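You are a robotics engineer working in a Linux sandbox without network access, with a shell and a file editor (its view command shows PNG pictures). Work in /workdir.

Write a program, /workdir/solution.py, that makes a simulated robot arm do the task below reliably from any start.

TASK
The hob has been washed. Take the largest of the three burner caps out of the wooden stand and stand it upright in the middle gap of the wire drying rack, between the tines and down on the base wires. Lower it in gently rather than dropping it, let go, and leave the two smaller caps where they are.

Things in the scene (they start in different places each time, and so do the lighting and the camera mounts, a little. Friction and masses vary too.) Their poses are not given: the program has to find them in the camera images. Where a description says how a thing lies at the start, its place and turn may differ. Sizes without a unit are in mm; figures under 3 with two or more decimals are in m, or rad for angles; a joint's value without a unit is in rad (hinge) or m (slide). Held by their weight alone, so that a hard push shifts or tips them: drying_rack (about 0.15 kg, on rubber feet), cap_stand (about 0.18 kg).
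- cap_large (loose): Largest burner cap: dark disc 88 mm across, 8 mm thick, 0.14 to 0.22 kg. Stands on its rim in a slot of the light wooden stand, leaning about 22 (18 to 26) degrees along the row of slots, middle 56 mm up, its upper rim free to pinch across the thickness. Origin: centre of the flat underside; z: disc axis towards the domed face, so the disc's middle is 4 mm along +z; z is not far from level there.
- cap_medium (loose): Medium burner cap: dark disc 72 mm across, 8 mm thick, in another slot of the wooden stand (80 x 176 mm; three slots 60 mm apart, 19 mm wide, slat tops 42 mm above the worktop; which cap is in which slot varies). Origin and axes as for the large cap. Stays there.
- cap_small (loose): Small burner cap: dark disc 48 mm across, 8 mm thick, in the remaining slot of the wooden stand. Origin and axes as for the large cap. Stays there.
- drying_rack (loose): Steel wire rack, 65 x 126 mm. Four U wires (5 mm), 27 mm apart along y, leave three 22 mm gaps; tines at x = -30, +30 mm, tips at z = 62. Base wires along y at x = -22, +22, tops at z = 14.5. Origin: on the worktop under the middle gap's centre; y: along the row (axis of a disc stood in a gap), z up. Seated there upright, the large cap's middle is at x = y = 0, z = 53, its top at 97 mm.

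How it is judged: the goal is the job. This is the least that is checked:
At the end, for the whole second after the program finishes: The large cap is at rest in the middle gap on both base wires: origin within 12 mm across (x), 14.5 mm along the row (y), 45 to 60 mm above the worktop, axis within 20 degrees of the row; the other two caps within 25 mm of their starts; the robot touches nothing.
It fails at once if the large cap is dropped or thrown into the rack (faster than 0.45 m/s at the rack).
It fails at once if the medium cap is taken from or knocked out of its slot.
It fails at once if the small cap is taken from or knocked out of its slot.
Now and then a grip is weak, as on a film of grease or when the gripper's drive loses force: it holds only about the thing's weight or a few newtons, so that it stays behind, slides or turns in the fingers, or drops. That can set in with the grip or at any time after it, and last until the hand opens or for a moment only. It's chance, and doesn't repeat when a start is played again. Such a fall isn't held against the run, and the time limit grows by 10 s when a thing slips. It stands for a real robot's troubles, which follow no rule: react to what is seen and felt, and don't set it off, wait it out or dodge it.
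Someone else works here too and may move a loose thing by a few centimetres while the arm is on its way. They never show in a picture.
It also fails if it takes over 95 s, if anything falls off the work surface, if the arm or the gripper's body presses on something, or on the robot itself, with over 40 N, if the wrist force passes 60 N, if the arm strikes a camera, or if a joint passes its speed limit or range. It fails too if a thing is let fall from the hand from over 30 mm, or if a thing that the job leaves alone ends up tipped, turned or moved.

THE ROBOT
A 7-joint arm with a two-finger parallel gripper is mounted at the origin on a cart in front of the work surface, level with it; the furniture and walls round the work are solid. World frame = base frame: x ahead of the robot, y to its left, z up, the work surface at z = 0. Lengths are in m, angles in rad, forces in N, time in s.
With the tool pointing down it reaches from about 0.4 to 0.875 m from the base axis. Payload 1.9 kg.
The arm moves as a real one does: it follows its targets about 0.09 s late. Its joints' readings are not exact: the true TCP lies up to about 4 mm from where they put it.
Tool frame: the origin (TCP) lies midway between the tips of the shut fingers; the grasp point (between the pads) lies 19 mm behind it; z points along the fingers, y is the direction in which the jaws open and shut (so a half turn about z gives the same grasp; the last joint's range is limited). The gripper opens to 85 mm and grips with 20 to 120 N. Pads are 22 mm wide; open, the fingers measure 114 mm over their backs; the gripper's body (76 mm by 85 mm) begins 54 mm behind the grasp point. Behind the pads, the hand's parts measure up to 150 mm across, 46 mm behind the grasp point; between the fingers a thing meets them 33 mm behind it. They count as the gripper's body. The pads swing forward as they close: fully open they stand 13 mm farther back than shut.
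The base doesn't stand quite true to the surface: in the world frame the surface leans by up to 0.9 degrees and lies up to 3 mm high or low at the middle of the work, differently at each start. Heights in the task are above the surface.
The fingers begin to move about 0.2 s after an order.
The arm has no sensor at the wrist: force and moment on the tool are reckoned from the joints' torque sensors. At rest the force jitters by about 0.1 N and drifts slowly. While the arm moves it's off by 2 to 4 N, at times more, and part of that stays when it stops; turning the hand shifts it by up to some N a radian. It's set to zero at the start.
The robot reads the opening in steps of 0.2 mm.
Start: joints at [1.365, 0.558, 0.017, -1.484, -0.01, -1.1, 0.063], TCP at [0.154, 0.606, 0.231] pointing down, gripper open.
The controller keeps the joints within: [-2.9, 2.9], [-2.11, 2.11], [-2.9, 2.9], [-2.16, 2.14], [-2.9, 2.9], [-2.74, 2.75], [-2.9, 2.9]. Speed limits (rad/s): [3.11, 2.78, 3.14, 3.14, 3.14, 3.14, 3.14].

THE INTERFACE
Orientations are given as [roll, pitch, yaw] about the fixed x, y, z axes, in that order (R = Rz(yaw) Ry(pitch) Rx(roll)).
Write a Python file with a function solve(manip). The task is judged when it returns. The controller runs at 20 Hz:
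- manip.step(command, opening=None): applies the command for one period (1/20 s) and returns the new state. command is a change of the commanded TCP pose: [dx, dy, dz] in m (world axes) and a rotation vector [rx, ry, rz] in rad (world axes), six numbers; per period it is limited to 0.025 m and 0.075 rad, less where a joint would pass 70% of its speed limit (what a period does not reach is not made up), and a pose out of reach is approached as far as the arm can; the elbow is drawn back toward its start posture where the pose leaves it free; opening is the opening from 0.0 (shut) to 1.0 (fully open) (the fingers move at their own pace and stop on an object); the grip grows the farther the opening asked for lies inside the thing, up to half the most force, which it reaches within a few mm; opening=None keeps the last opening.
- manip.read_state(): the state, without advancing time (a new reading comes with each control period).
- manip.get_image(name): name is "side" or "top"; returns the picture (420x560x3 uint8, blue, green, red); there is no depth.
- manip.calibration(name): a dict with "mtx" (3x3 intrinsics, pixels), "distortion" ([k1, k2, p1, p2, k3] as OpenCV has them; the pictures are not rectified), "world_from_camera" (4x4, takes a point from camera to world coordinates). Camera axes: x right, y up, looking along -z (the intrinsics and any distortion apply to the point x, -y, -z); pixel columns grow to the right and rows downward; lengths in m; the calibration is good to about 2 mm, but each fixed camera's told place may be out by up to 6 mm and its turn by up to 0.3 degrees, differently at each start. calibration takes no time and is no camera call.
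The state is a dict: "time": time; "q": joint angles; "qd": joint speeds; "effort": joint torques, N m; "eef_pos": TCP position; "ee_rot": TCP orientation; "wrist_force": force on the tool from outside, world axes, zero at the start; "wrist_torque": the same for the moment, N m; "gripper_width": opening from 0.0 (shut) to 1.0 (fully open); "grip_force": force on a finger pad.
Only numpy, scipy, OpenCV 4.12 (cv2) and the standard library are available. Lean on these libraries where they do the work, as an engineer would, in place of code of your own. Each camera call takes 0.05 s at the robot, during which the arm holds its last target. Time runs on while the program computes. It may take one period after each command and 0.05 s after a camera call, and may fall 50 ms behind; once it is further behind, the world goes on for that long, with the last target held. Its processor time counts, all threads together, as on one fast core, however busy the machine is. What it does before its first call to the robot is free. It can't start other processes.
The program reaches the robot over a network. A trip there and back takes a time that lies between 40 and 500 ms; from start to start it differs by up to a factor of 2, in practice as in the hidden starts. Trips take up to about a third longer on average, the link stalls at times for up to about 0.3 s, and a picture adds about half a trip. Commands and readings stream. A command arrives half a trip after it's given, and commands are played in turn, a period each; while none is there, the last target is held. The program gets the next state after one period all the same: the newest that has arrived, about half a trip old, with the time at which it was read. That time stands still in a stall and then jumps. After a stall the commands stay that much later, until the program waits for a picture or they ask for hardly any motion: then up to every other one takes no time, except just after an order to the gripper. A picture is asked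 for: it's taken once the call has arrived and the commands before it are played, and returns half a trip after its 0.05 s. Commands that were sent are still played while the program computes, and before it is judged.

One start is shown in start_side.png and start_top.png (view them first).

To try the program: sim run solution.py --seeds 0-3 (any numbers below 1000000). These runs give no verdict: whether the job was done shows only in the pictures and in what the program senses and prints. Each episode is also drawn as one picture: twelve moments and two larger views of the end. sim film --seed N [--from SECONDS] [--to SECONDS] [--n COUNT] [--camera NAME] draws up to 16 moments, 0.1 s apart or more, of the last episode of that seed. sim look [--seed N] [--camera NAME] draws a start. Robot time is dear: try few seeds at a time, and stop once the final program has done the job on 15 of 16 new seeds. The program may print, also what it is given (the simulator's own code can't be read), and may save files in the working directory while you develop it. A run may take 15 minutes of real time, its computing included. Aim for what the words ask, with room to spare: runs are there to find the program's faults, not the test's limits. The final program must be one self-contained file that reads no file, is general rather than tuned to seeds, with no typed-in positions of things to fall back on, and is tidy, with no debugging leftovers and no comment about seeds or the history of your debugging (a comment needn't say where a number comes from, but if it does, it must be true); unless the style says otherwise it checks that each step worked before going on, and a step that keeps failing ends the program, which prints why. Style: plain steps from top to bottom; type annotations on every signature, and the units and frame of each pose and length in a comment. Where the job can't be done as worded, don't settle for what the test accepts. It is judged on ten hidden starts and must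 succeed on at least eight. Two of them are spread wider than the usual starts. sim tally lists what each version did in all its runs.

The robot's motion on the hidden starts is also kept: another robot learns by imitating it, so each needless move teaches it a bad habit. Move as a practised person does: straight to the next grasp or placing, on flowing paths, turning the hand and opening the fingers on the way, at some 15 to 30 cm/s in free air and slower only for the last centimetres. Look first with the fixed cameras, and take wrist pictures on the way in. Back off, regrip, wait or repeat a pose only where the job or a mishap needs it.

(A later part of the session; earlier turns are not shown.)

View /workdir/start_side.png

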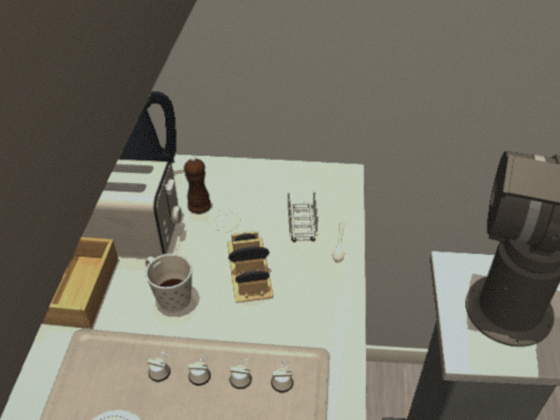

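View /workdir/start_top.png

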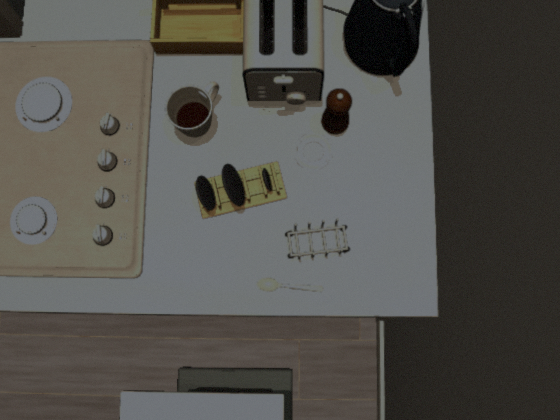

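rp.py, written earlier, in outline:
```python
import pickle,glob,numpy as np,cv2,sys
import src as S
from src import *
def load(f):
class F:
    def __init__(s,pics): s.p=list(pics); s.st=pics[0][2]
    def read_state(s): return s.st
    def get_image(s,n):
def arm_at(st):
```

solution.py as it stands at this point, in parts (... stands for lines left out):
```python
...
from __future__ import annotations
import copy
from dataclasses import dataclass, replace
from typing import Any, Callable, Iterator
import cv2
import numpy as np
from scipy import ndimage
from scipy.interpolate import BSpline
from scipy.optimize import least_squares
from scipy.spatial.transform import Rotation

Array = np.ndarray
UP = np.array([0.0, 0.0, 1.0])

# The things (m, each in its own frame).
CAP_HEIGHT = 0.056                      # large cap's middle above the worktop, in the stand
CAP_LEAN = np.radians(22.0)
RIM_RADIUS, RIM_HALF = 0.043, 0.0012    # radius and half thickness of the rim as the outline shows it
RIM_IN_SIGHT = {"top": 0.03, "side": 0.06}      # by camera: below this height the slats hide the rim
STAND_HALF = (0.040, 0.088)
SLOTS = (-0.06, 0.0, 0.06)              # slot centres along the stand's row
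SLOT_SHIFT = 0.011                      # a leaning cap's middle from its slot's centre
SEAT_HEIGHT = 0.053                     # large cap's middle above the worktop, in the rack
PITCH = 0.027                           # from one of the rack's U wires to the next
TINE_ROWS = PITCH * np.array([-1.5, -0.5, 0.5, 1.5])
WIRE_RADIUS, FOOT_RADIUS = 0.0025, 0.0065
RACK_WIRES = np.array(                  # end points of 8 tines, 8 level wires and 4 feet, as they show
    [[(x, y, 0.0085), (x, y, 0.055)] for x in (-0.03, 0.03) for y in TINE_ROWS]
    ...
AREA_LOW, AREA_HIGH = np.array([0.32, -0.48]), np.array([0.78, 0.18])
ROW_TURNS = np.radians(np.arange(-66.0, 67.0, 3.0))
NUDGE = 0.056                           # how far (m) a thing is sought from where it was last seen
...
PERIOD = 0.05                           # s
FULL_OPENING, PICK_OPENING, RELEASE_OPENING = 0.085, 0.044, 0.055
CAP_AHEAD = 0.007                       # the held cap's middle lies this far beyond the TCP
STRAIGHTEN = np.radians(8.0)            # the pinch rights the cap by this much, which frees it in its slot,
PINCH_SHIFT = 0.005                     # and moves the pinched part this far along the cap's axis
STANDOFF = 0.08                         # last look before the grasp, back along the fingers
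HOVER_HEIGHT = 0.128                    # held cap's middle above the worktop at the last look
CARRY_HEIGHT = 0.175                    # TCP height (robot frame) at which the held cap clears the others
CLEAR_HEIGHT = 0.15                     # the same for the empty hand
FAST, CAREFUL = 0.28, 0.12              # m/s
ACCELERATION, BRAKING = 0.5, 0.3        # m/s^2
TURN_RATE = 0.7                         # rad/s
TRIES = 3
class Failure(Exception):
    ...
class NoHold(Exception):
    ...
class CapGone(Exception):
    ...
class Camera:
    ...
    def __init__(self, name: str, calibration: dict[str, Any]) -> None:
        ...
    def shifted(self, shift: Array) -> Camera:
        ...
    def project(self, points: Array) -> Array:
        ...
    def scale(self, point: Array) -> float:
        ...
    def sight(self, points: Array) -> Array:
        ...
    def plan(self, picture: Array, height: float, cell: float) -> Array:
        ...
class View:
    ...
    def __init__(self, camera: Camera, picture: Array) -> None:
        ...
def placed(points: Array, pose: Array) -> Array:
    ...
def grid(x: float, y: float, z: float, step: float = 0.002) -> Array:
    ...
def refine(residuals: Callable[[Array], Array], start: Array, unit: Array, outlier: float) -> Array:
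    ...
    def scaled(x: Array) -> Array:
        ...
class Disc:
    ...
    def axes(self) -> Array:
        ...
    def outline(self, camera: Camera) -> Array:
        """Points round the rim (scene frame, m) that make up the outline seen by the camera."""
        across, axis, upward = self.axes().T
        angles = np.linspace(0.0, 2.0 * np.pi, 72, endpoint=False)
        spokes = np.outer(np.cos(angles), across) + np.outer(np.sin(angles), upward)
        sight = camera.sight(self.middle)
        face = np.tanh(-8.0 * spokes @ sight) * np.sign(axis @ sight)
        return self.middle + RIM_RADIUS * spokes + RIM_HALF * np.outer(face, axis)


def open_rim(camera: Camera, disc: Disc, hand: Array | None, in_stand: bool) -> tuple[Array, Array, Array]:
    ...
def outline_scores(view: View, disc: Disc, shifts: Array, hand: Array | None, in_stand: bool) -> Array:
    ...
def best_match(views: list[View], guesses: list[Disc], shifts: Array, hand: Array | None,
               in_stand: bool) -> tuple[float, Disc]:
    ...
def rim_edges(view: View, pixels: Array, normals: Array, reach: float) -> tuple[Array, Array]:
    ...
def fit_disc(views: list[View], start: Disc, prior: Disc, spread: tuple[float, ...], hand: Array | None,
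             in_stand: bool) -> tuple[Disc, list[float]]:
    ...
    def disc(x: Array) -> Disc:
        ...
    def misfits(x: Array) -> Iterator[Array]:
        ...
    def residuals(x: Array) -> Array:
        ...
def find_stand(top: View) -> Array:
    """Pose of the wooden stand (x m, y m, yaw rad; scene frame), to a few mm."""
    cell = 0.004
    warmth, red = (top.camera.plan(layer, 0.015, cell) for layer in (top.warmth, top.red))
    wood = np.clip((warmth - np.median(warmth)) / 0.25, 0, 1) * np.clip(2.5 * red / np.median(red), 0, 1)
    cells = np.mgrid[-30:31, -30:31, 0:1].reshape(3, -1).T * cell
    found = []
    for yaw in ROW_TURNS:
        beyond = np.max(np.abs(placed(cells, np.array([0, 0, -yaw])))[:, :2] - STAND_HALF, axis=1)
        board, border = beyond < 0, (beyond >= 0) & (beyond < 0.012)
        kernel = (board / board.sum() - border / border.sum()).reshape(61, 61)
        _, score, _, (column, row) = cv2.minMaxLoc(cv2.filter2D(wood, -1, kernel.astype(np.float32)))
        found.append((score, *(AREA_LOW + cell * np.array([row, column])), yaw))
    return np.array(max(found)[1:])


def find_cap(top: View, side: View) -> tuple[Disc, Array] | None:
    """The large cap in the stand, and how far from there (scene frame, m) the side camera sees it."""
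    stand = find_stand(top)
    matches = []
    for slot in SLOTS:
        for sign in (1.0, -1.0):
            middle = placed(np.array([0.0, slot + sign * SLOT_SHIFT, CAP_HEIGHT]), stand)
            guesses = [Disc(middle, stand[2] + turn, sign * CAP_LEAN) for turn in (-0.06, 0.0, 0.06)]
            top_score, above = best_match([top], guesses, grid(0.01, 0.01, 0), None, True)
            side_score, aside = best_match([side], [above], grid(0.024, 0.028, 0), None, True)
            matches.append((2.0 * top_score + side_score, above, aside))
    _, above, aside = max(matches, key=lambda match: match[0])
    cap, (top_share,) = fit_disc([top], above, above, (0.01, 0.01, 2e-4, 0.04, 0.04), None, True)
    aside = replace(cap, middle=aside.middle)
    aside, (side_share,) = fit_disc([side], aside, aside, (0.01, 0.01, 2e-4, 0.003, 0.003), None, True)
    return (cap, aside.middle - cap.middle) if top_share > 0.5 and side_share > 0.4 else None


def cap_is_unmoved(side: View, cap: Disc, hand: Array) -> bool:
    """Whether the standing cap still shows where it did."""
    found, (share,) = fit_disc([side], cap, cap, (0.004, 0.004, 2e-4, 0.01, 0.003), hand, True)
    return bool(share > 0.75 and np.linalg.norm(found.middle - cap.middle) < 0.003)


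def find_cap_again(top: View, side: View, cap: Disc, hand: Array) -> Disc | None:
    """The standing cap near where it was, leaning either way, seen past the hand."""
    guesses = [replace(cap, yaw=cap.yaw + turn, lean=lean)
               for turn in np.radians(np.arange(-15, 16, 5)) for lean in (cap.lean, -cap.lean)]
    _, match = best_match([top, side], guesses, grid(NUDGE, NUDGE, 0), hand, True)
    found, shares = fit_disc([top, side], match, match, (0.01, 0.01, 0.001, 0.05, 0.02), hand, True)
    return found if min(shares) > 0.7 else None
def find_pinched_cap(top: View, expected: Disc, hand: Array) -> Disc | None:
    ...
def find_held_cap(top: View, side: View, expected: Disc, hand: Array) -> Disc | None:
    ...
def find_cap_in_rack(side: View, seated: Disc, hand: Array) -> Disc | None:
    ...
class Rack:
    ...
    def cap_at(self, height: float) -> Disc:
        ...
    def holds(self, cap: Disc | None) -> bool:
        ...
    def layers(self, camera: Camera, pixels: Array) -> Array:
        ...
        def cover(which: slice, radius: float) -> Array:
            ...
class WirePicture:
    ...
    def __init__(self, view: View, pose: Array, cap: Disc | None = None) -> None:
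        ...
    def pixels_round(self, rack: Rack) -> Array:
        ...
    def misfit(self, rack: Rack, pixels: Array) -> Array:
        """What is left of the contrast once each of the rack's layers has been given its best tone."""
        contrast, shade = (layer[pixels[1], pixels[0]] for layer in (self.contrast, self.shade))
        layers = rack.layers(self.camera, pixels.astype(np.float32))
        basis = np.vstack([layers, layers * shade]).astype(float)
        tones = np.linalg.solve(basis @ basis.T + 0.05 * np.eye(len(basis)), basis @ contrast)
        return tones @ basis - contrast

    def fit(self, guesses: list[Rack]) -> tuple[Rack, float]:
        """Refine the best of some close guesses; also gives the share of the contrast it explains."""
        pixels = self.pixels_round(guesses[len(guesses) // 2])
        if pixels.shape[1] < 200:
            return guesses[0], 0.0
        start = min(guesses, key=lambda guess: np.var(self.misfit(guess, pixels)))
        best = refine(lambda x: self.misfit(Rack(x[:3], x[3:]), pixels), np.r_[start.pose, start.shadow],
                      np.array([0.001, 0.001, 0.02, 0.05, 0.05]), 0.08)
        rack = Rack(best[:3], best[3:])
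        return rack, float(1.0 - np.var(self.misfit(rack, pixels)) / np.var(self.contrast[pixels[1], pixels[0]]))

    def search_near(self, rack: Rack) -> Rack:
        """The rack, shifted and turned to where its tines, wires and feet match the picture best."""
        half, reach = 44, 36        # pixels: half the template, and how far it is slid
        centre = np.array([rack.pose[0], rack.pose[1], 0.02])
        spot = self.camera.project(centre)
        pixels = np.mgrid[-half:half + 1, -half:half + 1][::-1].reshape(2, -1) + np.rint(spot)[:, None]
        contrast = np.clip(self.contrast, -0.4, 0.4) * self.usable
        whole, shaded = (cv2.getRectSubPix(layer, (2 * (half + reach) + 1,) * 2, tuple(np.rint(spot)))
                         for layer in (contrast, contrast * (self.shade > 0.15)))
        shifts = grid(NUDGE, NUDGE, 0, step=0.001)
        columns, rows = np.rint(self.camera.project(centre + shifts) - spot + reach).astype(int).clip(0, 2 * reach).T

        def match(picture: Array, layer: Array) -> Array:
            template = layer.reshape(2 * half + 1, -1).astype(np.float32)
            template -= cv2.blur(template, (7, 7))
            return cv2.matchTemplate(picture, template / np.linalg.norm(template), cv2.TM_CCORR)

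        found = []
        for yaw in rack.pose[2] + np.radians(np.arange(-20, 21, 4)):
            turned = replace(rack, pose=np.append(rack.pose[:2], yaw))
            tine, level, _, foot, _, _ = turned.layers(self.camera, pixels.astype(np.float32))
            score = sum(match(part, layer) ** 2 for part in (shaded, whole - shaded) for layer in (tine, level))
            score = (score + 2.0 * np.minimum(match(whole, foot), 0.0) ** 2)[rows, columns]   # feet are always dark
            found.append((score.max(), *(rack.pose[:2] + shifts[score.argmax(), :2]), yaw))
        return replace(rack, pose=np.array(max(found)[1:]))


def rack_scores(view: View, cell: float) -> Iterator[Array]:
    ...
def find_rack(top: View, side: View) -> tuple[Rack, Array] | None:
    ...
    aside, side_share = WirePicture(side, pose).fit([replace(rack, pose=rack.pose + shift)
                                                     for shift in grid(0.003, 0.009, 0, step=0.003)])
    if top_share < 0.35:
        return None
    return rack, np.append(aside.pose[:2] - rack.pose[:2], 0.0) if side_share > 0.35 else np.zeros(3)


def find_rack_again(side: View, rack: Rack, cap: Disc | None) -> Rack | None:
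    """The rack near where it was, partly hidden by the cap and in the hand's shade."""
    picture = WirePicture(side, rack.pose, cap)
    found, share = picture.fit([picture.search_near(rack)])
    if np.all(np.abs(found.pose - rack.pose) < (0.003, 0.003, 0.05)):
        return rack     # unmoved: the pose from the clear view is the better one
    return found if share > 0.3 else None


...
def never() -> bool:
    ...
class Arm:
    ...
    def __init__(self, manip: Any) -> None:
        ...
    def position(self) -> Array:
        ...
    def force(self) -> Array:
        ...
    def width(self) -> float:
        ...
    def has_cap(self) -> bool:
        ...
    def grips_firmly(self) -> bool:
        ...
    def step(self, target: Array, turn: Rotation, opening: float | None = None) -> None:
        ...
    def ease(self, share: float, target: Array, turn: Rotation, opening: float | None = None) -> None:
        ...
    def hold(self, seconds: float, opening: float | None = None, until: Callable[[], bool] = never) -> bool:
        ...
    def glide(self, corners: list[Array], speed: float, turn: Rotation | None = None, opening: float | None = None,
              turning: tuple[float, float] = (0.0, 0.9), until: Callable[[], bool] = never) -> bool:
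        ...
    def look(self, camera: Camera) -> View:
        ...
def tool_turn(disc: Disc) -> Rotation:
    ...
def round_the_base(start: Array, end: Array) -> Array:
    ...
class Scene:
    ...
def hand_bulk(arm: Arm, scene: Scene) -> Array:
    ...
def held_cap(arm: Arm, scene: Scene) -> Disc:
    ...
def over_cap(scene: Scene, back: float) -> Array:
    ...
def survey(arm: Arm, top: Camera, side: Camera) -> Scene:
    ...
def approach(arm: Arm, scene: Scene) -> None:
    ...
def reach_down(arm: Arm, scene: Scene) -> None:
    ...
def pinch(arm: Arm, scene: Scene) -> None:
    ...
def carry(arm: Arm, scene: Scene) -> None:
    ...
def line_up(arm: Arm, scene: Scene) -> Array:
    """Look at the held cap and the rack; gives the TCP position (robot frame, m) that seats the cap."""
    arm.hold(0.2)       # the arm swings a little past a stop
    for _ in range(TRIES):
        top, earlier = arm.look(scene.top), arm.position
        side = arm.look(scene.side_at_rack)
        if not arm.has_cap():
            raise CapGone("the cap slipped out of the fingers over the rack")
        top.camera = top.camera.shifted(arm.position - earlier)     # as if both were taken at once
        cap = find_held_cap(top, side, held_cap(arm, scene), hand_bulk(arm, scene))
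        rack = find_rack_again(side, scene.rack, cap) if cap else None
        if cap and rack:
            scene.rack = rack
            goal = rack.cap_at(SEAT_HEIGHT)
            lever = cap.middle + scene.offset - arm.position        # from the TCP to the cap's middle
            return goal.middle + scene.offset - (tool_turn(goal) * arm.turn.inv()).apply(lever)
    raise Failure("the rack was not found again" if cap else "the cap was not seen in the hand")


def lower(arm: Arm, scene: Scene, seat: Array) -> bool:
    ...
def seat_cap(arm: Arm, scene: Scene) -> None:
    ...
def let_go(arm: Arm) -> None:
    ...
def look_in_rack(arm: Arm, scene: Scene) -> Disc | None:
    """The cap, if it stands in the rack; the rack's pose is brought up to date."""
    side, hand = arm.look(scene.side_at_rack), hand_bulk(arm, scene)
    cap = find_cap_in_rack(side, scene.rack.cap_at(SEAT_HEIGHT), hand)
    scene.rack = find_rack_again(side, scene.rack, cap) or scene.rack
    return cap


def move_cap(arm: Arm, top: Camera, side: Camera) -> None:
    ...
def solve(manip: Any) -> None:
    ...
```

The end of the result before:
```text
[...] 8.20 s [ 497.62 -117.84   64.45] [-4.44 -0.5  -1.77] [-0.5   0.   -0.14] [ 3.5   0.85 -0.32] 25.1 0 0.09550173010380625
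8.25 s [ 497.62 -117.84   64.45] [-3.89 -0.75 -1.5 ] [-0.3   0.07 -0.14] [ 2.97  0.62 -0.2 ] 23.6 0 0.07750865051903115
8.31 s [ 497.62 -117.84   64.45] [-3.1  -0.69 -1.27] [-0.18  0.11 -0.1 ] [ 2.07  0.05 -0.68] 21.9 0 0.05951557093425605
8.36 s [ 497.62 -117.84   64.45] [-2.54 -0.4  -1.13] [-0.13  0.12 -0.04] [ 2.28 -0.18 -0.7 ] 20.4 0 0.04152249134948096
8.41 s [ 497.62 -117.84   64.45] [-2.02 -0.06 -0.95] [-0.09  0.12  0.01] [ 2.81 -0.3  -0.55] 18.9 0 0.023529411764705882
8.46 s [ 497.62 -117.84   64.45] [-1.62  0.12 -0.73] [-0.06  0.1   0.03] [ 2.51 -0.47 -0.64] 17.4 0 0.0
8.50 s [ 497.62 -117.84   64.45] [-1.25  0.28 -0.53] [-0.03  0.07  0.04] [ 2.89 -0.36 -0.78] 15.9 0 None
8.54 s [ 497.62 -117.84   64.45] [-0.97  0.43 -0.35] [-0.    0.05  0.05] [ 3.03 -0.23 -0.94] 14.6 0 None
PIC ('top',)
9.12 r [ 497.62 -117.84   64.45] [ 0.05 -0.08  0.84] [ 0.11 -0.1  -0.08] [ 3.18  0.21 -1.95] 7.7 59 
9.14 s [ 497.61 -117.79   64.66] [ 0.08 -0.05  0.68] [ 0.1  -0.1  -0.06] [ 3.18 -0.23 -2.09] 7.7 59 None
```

```bash
cd /workdir; python3 - <<'E'
s=open('src.py').read()
def sub(a,b):
    global s
    assert s.count(a)==1,a
    s=s.replace(a,b)
sub('''        face = np.tanh(-8.0 * spokes @ sight) * np.sign(axis @ sight)
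        return self.middle + RIM_RADIUS * spokes + RIM_HALF * np.outer(face, axis)
''','''        # The rim's cross-section is taken for half an ellipse; this is where the line of sight grazes it.
        graze = np.arctan2(-CAP_HALF * (spokes @ sight) * np.copysign(1.0, axis @ sight),
                           RIM_TAPER * max(abs(axis @ sight), 0.05))
        radii = CAP_RADIUS - RIM_TAPER * (1.0 - np.cos(graze))
        return self.middle + radii[:, None] * spokes + CAP_HALF * np.outer(np.sin(graze), axis)
''')
sub("RIM_RADIUS, RIM_HALF = 0.043, 0.0012    # radius and half thickness of the rim as the outline shows it","CAP_RADIUS, CAP_HALF = 0.0435, 0.0038    # radius and half thickness as the outline shows them\nRIM_TAPER = 0.015                       # the cap thins towards its rim over this width")
open('src.py','w').write(s)
E
cat > rim.py <<'E'
from rp import *
from multiprocessing import Pool
cv2.setNumThreads(1); S.print=lambda *a:None
def prep(f):
    L,cal,pics=load(f); sc=survey(Arm(F(pics+pics)),Camera('top',cal['top']),Camera('side',cal['side'])) if 0 else None
    C={n:Camera(n,cal[n]) for n in cal}
    k=4 if '0.22678' in f else 0; pics=pics[k:]
    sc=survey(Arm(F(pics)),C['top'],C['side']); cap0=sc.cap
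    a=arm_at(pics[3][2]); v=View(sc.top,pics[3][1]); e=held_cap(a,sc); s=find_pinched_cap(v,e,hand_bulk(a,sc))
    if s: sc.offset=sc.offset+e.middle-s.middle
    a=arm_at(pics[5][2]); t=View(sc.top.shifted(pics[5][2]['eef_pos']-pics[4][2]['eef_pos']),pics[4][1]); sd=View(sc.side_at_rack,pics[5][1]); e=held_cap(a,sc); h=hand_bulk(a,sc)
    return View(C['top'],pics[0][1]),cap0,t,sd,e,h
fs={f[7:14]:f for f in sorted(glob.glob('data/r_*'),key=lambda f:f[-14:]) if f[7:14] not in('0.25012','0.23217','0.26634','0.26363','0.22654')}
if __name__=='__main__':
  D=Pool(4).map(prep,fs.values())
  def ev(p):
    S.CAP_RADIUS,S.CAP_HALF,S.RIM_TAPER=p; O=[]
    for v0,c0,t,sd,e,h in D:
        c,(s0,)=fit_disc([v0],c0,c0,(.01,.01,2e-4,.04,.1),None,True); sh=[]
        S.print=lambda *a:sh.append(a); b=find_held_cap(t,sd,e,h)
        O.append([np.degrees(c.lean),s0,sh[1][1],sh[1][2],*sh[1][3]])
    return p,np.array(O)
  for p,O in Pool(4).map(ev,[(.0435,h,a) for h in(.0025,.0032,.0038) for a in(.005,.01,.015,.025)]): print(np.array(p)*1e3,O.mean(0),O.std(0)[[0,4,5,6]],np.sort(O[:,2])[:6])
E
OMP_NUM_THREADS=1 python3 rim.py
```

```text
multiprocessing.pool.RemoteTraceback: 
"""
Traceback (most recent call last):
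  File "/workdir/rim.py", line 21, in ev
    O.append([np.degrees(c.lean),s0,sh[1][1],sh[1][2],*sh[1][3]])
                                    ~~^^^
IndexError: list index out of range
"""

The above exception was the direct cause of the following exception:

Traceback (most recent call last):
  File "/workdir/rim.py", line 23, in <module>
    for p,O in Pool(4).map(ev,[(.0435,h,a) for h in(.0025,.0032,.0038) for a in(.005,.01,.015,.025)]): print(np.array(p)*1e3,O.mean(0),O.std(0)[[0,4,5,6]],np.sort(O[:,2])[:6])
               ~~~~~~~~~~~^^^^^^^^^^^^^^^^^^^^^^^^^^^^^^^^^^^^^^^^^^^^^^^^^^^^^^^^^^^^^^^^^^^^^^^^^^^
IndexError: list index out of range
```

```bash
cd /workdir; sed -i "s/    a=arm_at(pics\[3\]\[2\]); v=View/    if pics[5][0]=='top': pics=pics[:3]+pics[4:]\n&/" rim.py; OMP_NUM_THREADS=1 python3 rim.py
```

```text
[43.5  2.5  5. ] [22.98  0.99  0.81  0.99 -0.85 -0.31 -1.03] [0.87 1.32 2.08 1.48] [0.5  0.5  0.68 0.72 0.73 0.74]
[43.5  2.5 10. ] [23.62  0.99  0.76  0.99 -0.87 -0.23 -1.01] [0.92 1.34 2.07 1.43] [0.46 0.6  0.61 0.61 0.67 0.68]
[43.5  2.5 15. ] [23.89  0.99  0.71  0.99 -0.85 -0.28 -1.05] [0.94 1.34 2.04 1.5 ] [0.42 0.45 0.56 0.57 0.62 0.64]
[43.5  2.5 25. ] [24.11  0.99  0.66  0.99 -0.83 -0.45 -1.2 ] [0.97 1.35 2.09 1.66] [0.31 0.43 0.5  0.52 0.53 0.57]
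[43.5  3.2  5. ] [22.2   0.99  0.87  0.99 -0.92 -0.08 -0.81] [0.83 1.3  2.2  1.22] [0.5  0.54 0.76 0.76 0.86 0.88]
[43.5  3.2 10. ] [23.09  0.99  0.81  0.99 -0.89 -0.16 -0.94] [0.85 1.32 2.1  1.34] [0.5  0.61 0.65 0.71 0.72 0.76]
[43.5  3.2 15. ] [23.52  0.99  0.78  0.99 -0.88 -0.19 -0.97] [0.89 1.32 2.08 1.37] [0.5  0.61 0.62 0.64 0.65 0.7 ]
[43.5  3.2 25. ] [23.88  0.99  0.72  0.99 -0.87 -0.21 -1.01] [0.95 1.33 2.05 1.43] [0.42 0.58 0.6  0.6  0.61 0.63]
[43.5  3.8  5. ] [21.47  0.99  0.91  0.99 -0.95 -0.05 -0.74] [0.84 1.3  2.24 1.2 ] [0.58 0.68 0.8  0.86 0.9  0.95]
[43.5  3.8 10. ] [22.53  0.99  0.88  0.99 -0.93 -0.04 -0.82] [0.84 1.29 2.22 1.22] [0.7  0.74 0.75 0.75 0.81 0.83]
[43.5  3.8 15. ] [23.13  0.99  0.83  0.99 -0.92 -0.04 -0.85] [0.85 1.29 2.19 1.24] [0.65 0.67 0.69 0.71 0.71 0.79]
[43.5  3.8 25. ] [23.65  0.99  0.76  0.99 -0.89 -0.13 -0.94] [0.9  1.31 2.1  1.29] [0.5  0.58 0.59 0.6  0.62 0.67]
```

```bash
cd /workdir; python3 - <<'E'
s=open('src.py').read()
def sub(a,b):
    global s
    assert s.count(a)==1,a
    s=s.replace(a,b)
def between(a,b,new):
    global s
    i=s.index(a); j=s.index(b,i) if b else len(s); s=s[:i]+new+s[j:]
sub("RIM_TAPER = 0.015 ","RIM_TAPER = 0.007 ")
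# cap: any place along the row, best few verified
between("def find_cap(","def cap_is_unmoved(",'''def find_cap(top: View, side: View) -> tuple[Disc, Array] | None:
    """The large cap in the stand, and how far from there (scene frame, m) the side camera sees it."""
    stand = find_stand(top)
    near_slot = placed(grid(0.012, 0.03, 0), np.array([0.0, 0.0, stand[2]]))
    matches = []
    for slot in SLOTS:
        for sign in (1.0, -1.0):
            middle = placed(np.array([0.0, slot + sign * SLOT_SHIFT, CAP_HEIGHT]), stand)
            guesses = [Disc(middle, stand[2] + turn, sign * CAP_LEAN) for turn in (-0.08, 0.0, 0.08)]
            top_score, above = best_match([top], guesses, near_slot, None, True)
            side_score, aside = best_match([side], [above], grid(0.024, 0.028, 0), None, True)
            matches.append((top_score + side_score, above, aside))
    fits = []
    for _, above, aside in sorted(matches, key=lambda match: -match[0])[:3]:
        cap, (top_share,) = fit_disc([top], above, above, (0.01, 0.01, 2e-4, 0.04, 0.04), None, True)
        aside = replace(cap, middle=aside.middle)
        aside, (side_share,) = fit_disc([side], aside, aside, (0.01, 0.01, 2e-4, 0.003, 0.003), None, True)
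        print("DBG find_cap", top_share, side_share, cap.middle, np.degrees([cap.yaw, cap.lean]), (aside.middle - cap.middle) * 1e3, np.round(sorted(m[0] for m in matches)[::-1], 2))
        fits.append((top_share + side_share, cap, aside.middle - cap.middle))
        if fits[-1][0] > 1.8:
            break
    shares, cap, side_error = max(fits, key=lambda fit: fit[0])
    return (cap, side_error) if shares > 1.3 else None


''')
sub('''        found = []
        for yaw in rack.pose[2] + np.radians(np.arange(-20, 21, 4)):''','''        found = []
        for yaw in rack.pose[2] + np.radians(np.arange(-20, 21, 4)):''')
between("def find_rack_again(","# =====",'''def find_rack_again(side: View, rack: Rack, cap: Disc | None, sure: float) -> Rack | None:
    """The rack near where it was, partly hidden by the cap and in the hand's shade.

    It is taken to have moved only if a new pose explains the share `sure` of the contrast, and
    more than the old pose does.
    """
    picture = WirePicture(side, rack.pose, cap)
    found, share = picture.fit([picture.search_near(rack)])
    print("DBG rack again", share, picture.explained(rack), (found.pose - rack.pose) * [1e3, 1e3, 57.3])
    if np.all(np.abs(found.pose - rack.pose) < (0.003, 0.003, 0.05)):
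        return rack     # unmoved: the pose from the clear view is the better one
    old_share = picture.explained(rack)
    if share > max(sure, old_share):
        return found
    return rack if old_share > 0.3 else None


''')
sub('''        return rack, float(1.0 - np.var(self.misfit(rack, pixels)) / np.var(self.contrast[pixels[1], pixels[0]]))
''','''        return rack, self.explained(rack)
''')
sub('''        if pixels.shape[1] < 200:
            return guesses[0], 0.0
''','''        if pixels.shape[1] < 200:
            return guesses[0], 0.0
''')
sub('''    def fit(self, guesses''','''    def explained(self, rack: Rack) -> float:
        """The share of the contrast round its wires that the rack accounts for."""
        pixels = self.pixels_round(rack)
        if pixels.shape[1] < 200:
            return 0.0
        return float(1.0 - np.var(self.misfit(rack, pixels)) / np.var(self.contrast[pixels[1], pixels[0]]))

    def fit(self, guesses''')
sub("find_rack_again(side, scene.rack, cap) if cap","find_rack_again(side, scene.rack, cap, 0.3) if cap")
sub("find_rack_again(side, scene.rack, cap) or","find_rack_again(side, scene.rack, cap, 0.5) or")
open('src.py','w').write(s)
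E
cat > ds.py <<'E'
from rp import *
from multiprocessing import Pool
cv2.setNumThreads(1); S.print=lambda *a:None
def prep(f):
    L,cal,pics=load(f); C={n:Camera(n,cal[n]) for n in cal}
    while pics[2][0]=='top': pics=pics[2:]
    sc=survey(Arm(F(pics)),C['top'],C['side'])
    i=[k for k in range(3,len(pics)) if pics[k][0]=='side'][0]
    a=arm_at(pics[i][2]); sd=View(sc.side_at_rack,pics[i][1]); cap=find_held_cap(View(sc.top,pics[i-1][1]),sd,held_cap(a,sc),hand_bulk(a,sc))
    ref=find_rack_again(sd,sc.rack,cap,.3)
    sd2=View(sc.side_at_rack,pics[i+1][1]); cap2=find_cap_in_rack(sd2,ref.cap_at(.053),hand_bulk(arm_at(pics[i+1][2]),sc))
    return [(f[7:14]+'h',sd,ref,cap),(f[7:14]+'f',sd2,ref,cap2)]
pickle.dump(sum(Pool(4).map(prep,sorted(glob.glob('data/r_*'))),[]),open('rackset.pkl','wb'))
E
OMP_NUM_THREADS=1 python3 ds.py
cat > ds2.py <<'E'
from rp import *
from multiprocessing import Pool
cv2.setNumThreads(1); S.print=lambda *a:None
D=pickle.load(open('rackset.pkl','rb'))
def ev(i):
    k,v,ref,cap=D[i]; rng=np.random.default_rng(i); bad=[];old=[]
    for j in range(12):
        r=rng.uniform(.012,.045)*(j>0); b=rng.uniform(0,6.28); pr=replace(ref,pose=ref.pose+[r*np.cos(b),r*np.sin(b),rng.uniform(-.1,.1)*(j>0)])
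        if j in(1,2): pr=replace(ref,pose=np.r_[placed(np.array([0,.027*(2*j-3),0]),ref.pose)[:2],ref.pose[2]])
        P=WirePicture(v,pr.pose,cap); g=P.search_near(pr); old.append(P.explained(pr))
        if np.linalg.norm((g.pose-ref.pose)[:2])>.007: bad.append((np.round((g.pose-ref.pose)[:2]*1e3).tolist(),round(P.fit([g])[1],2)))
    return k,len(bad),'true %.2f wrong %.2f'%(old[0],max(old[1:])),bad[:3]
R=Pool(4).map(ev,range(len(D)))
for r in R: print(*r)
print(sum(r[1] for r in R))
E
OMP_NUM_THREADS=1 python3 ds2.py
```

```text
0.20353h 0 true 0.47 wrong 0.21 []
0.20353f 7 true 0.47 wrong 0.19 [([35.0, 56.0], 0.2), ([33.0, 56.0], 0.21), ([35.0, 56.0], 0.22)]
0.21714h 0 true 0.77 wrong 0.38 []
0.21714f 0 true 0.66 wrong 0.34 []
0.21921h 0 true 0.56 wrong 0.34 []
0.21921f 0 true 0.55 wrong 0.26 []
0.21946h 0 true 0.69 wrong 0.35 []
0.21946f 0 true 0.60 wrong 0.28 []
0.22654h 0 true 0.72 wrong 0.36 []
0.22654f 3 true 0.63 wrong 0.41 [([3.0, -8.0], 0.67), ([5.0, -6.0], 0.67), ([1.0, -8.0], 0.65)]
0.22678h 1 true 0.71 wrong 0.35 [([-1.0, -7.0], 0.71)]
0.22678f 1 true 0.64 wrong 0.41 [([-1.0, -7.0], 0.66)]
0.23064h 1 true 0.47 wrong 0.29 [([0.0, -7.0], 0.47)]
0.23064f 12 true 0.53 wrong 0.31 [([-10.0, -21.0], 0.38), ([-11.0, -19.0], 0.38), ([-8.0, -23.0], 0.4)]
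0.23064h 1 true 0.47 wrong 0.28 [([2.0, -7.0], 0.47)]
0.23064f 8 true 0.59 wrong 0.40 [([40.0, 55.0], 0.32), ([53.0, 66.0], 0.25), ([15.0, -21.0], 0.44)]
0.23217h 0 true 0.74 wrong 0.40 []
0.23217f 0 true 0.74 wrong 0.32 []
0.23218h 0 true 0.46 wrong 0.15 []
0.23218f 0 true 0.54 wrong 0.27 []
0.23218h 0 true 0.43 wrong 0.15 []
0.23218f 0 true 0.52 wrong 0.13 []
0.23763h 0 true 0.68 wrong 0.40 []
0.23763f 0 true 0.76 wrong 0.57 []
0.24139h 0 true 0.70 wrong 0.41 []
0.24139f 0 true 0.40 wrong 0.30 []
0.24234h 0 true 0.67 wrong 0.20 []
0.24234f 0 true 0.56 wrong 0.21 []
0.24393h 0 true 0.76 wrong 0.52 []
0.24393f 0 true 0.49 wrong 0.33 []
0.24870h 0 true 0.74 wrong 0.34 []
0.24870f 0 true 0.60 wrong 0.28 []
0.25012h 0 true 0.39 wrong 0.15 []
0.25012f 0 true 0.60 wrong 0.17 []
0.25287h 0 true 0.67 wrong 0.39 []
0.25287f 0 true 0.58 wrong 0.25 []
0.26175h 0 true 0.74 wrong 0.49 []
0.26175f 0 true 0.69 wrong 0.33 []
0.26363h 0 true 0.68 wrong 0.36 []
0.26363f 0 true 0.56 wrong 0.26 []
0.26634h 0 true 0.76 wrong 0.50 []
0.26634f 1 true 0.68 wrong 0.55 [([-3.0, -7.0], 0.65)]
0.26728h 0 true 0.75 wrong 0.46 []
0.26728f 0 true 0.58 wrong 0.21 []
35
```

```bash
cd /workdir; python3 - <<'E'
s=open('src.py').read()
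def sub(a,b):
    global s
    assert s.count(a)==1,a
    s=s.replace(a,b)
sub('''            score = (score + 2.0 * np.minimum(match(whole, foot), 0.0) ** 2)[rows, columns]   # feet are always dark
''','''            score += 2.0 * np.minimum(match(whole, foot), 0.0) ** 2     # the feet are always dark
            near = cv2.dilate((tine + level + foot > 0.5).astype(np.float32).reshape(2 * half + 1, -1), np.ones((5, 5)))
            score = (score / (cv2.matchTemplate(whole * whole, near, cv2.TM_CCORR) + EPS) ** GAM)[rows, columns]
''')
sub("TRIES = 3\n","TRIES = 3\nimport os; EPS,GAM,CLIP=eval(os.environ.get('PP','1,1,.4'))\n")
sub("np.clip(self.contrast, -0.4, 0.4)","np.clip(self.contrast, -CLIP, CLIP)")
open('src.py','w').write(s)
E
sed -i 's/>.007: bad/>.0095: bad/' ds2.py
for p in 1,1,.4 1,.5,.4 4,1,.25 1,1,.2; do echo $p; PP=$p OMP_NUM_THREADS=1 python3 ds2.py | awk '$2>0 || NF==1'; done
```

```text
1,1,.4
0.20353f 4 true 0.47 wrong 0.19 [([-46.0, -34.0], 0.62), ([-46.0, -34.0], 0.55), ([-47.0, -35.0], 0.61)]
0.21714f 1 true 0.66 wrong 0.34 [([-92.0, 22.0], 0.99)]
0.22654f 9 true 0.63 wrong 0.41 [([14.0, -48.0], 0.35), ([15.0, -48.0], 0.37), ([13.0, -48.0], 0.36)]
0.23064h 5 true 0.47 wrong 0.29 [([-57.0, -27.0], 0.72), ([-58.0, -35.0], 0.72), ([56.0, 67.0], 0.19)]
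0.23064f 12 true 0.53 wrong 0.31 [([28.0, -56.0], 0.27), ([28.0, -59.0], 0.27), ([-8.0, -23.0], 0.4)]
0.23064h 4 true 0.47 wrong 0.28 [([-57.0, -29.0], 0.62), ([-58.0, -31.0], 0.62), ([24.0, -22.0], 0.07)]
0.23064f 12 true 0.59 wrong 0.40 [([5.0, -54.0], 0.59), ([28.0, -59.0], 0.42), ([53.0, 66.0], 0.25)]
0.23217h 1 true 0.74 wrong 0.40 [([-79.0, -94.0], 0.81)]
0.23763f 9 true 0.76 wrong 0.57 [([10.0, -56.0], 0.63), ([14.0, -55.0], 0.66), ([13.0, -58.0], 0.63)]
0.24139h 1 true 0.70 wrong 0.41 [([98.0, 62.0], 0.45)]
0.24393f 7 true 0.49 wrong 0.33 [([56.0, 4.0], 0.39), ([61.0, 8.0], 0.43), ([60.0, 11.0], 0.43)]
0.26634f 7 true 0.68 wrong 0.55 [([-11.0, -55.0], 0.7), ([-12.0, -52.0], 0.56), ([-7.0, -49.0], 0.52)]
0.26728h 3 true 0.75 wrong 0.46 [([60.0, -21.0], 0.71), ([59.0, -23.0], 0.71), ([57.0, -23.0], 0.68)]
0.26728f 7 true 0.58 wrong 0.21 [([-39.0, -42.0], 0.23), ([-39.0, -40.0], 0.23), ([-36.0, -44.0], 0.16)]
82
1,.5,.4
0.23064f 12 true 0.53 wrong 0.31 [([-10.0, -21.0], 0.38), ([-11.0, -19.0], 0.38), ([-8.0, -23.0], 0.4)]
0.23064f 12 true 0.59 wrong 0.40 [([5.0, -54.0], 0.59), ([28.0, -59.0], 0.42), ([53.0, 66.0], 0.25)]
0.26634f 3 true 0.68 wrong 0.55 [([-7.0, -51.0], 0.53), ([-7.0, -49.0], 0.52), ([-8.0, -51.0], 0.51)]
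27
4,1,.25
0.20353f 5 true 0.47 wrong 0.19 [([-46.0, -34.0], 0.62), ([-46.0, -34.0], 0.55), ([-24.0, -37.0], 0.23)]
0.21714f 3 true 0.66 wrong 0.34 [([7.0, -56.0], 0.46), ([7.0, -61.0], 0.62), ([6.0, -59.0], 0.47)]
0.22654f 9 true 0.63 wrong 0.41 [([14.0, -48.0], 0.35), ([15.0, -48.0], 0.37), ([13.0, -48.0], 0.36)]
0.22678h 1 true 0.71 wrong 0.35 [([-2.0, -10.0], 0.7)]
0.23064h 4 true 0.47 wrong 0.29 [([53.0, 66.0], 0.2), ([51.0, 68.0], 0.18), ([64.0, 65.0], 0.14)]
0.23064f 12 true 0.53 wrong 0.31 [([-10.0, -21.0], 0.38), ([28.0, -59.0], 0.27), ([-8.0, -23.0], 0.4)]
0.23064h 3 true 0.47 wrong 0.28 [([-57.0, -29.0], 0.62), ([-58.0, -31.0], 0.62), ([42.0, -12.0], 0.02)]
0.23064f 12 true 0.59 wrong 0.40 [([26.0, -56.0], 0.56), ([28.0, -59.0], 0.42), ([-8.0, -23.0], 0.42)]
0.23217h 2 true 0.74 wrong 0.40 [([-35.0, 90.0], 0.37), ([-79.0, -94.0], 0.81)]
0.23763f 10 true 0.76 wrong 0.57 [([10.0, -56.0], 0.63), ([14.0, -55.0], 0.66), ([11.0, -52.0], 0.65)]
0.24393f 2 true 0.49 wrong 0.33 [([63.0, 9.0], 0.43), ([60.0, 8.0], 0.43)]
0.24870f 1 true 0.60 wrong 0.28 [([-22.0, -33.0], 0.31)]
0.26634f 6 true 0.68 wrong 0.55 [([-11.0, -55.0], 0.7), ([-12.0, -52.0], 0.56), ([-7.0, -49.0], 0.52)]
0.26728h 1 true 0.75 wrong 0.46 [([57.0, -23.0], 0.68)]
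0.26728f 10 true 0.58 wrong 0.21 [([-39.0, -42.0], 0.23), ([-39.0, -40.0], 0.23), ([-48.0, -22.0], 0.32)]
81
1,1,.2
0.20353f 12 true 0.47 wrong 0.19 [([-47.0, -36.0], 0.58), ([-46.0, -34.0], 0.62), ([-47.0, -30.0], 0.62)]
0.21714f 4 true 0.66 wrong 0.34 [([6.0, -56.0], 0.46), ([7.0, -60.0], 0.47), ([7.0, -61.0], 0.62)]
0.22654f 9 true 0.63 wrong 0.41 [([14.0, -48.0], 0.35), ([15.0, -48.0], 0.37), ([13.0, -48.0], 0.36)]
0.22678h 1 true 0.71 wrong 0.35 [([-2.0, -10.0], 0.7)]
0.22678f 4 true 0.64 wrong 0.41 [([-35.0, -83.0], 0.26), ([-37.0, -87.0], 0.65), ([-11.0, -51.0], 0.36)]
0.23064h 6 true 0.47 wrong 0.29 [([53.0, 66.0], 0.2), ([55.0, 71.0], 0.18), ([-70.0, -14.0], 0.09)]
0.23064f 12 true 0.53 wrong 0.31 [([42.0, -36.0], 0.32), ([28.0, -59.0], 0.27), ([-8.0, -23.0], 0.4)]
0.23064h 9 true 0.47 wrong 0.28 [([40.0, -83.0], 0.3), ([41.0, -12.0], 0.03), ([43.0, -87.0], 0.33)]
0.23064f 12 true 0.59 wrong 0.40 [([26.0, -56.0], 0.56), ([28.0, -59.0], 0.42), ([-8.0, -23.0], 0.42)]
0.23217h 2 true 0.74 wrong 0.40 [([-35.0, 90.0], 0.37), ([-79.0, -94.0], 0.81)]
0.23218f 2 true 0.54 wrong 0.27 [([21.0, -37.0], 0.14), ([-80.0, 77.0], 0.38)]
0.23218f 1 true 0.52 wrong 0.13 [([21.0, -37.0], 0.14)]
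0.23763h 1 true 0.68 wrong 0.40 [([61.0, 37.0], 0.35)]
0.23763f 10 true 0.76 wrong 0.57 [([10.0, -56.0], 0.63), ([14.0, -55.0], 0.66), ([11.0, -52.0], 0.65)]
0.24139f 3 true 0.40 wrong 0.30 [([-57.0, -45.0], 0.68), ([-58.0, -42.0], 0.37), ([-56.0, -46.0], 0.61)]
0.24234f 5 true 0.56 wrong 0.21 [([13.0, -48.0], 0.32), ([11.0, -50.0], 0.45), ([-5.0, -58.0], 0.15)]
0.24393h 1 true 0.76 wrong 0.52 [([-1.0, -15.0], 0.57)]
0.24393f 7 true 0.49 wrong 0.33 [([56.0, 4.0], 0.39), ([61.0, 8.0], 0.43), ([60.0, 11.0], 0.43)]
0.24870f 8 true 0.60 wrong 0.28 [([-21.0, -33.0], 0.31), ([-22.0, -33.0], 0.31), ([-21.0, -33.0], 0.3)]
0.25012f 2 true 0.60 wrong 0.17 [([3.0, -55.0], 0.15), ([3.0, -56.0], 0.16)]
0.26175f 6 true 0.69 wrong 0.33 [([2.0, -51.0], 0.19), ([-1.0, -49.0], 0.35), ([-8.0, -50.0], 0.31)]
0.26363f 4 true 0.56 wrong 0.26 [([20.0, -55.0], 0.2), ([20.0, -56.0], 0.35), ([18.0, -54.0], 0.18)]
0.26634h 1 true 0.76 wrong 0.50 [([87.0, -47.0], 0.34)]
0.26634f 6 true 0.68 wrong 0.55 [([-11.0, -55.0], 0.7), ([-12.0, -52.0], 0.56), ([-7.0, -49.0], 0.52)]
0.26728h 8 true 0.75 wrong 0.46 [([-37.0, -37.0], 0.23), ([-42.0, -36.0], 0.14), ([-37.0, -38.0], 0.2)]
0.26728f 11 true 0.58 wrong 0.21 [([-39.0, -42.0], 0.23), ([-39.0, -40.0], 0.23), ([-48.0, -22.0], 0.32)]
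147
```

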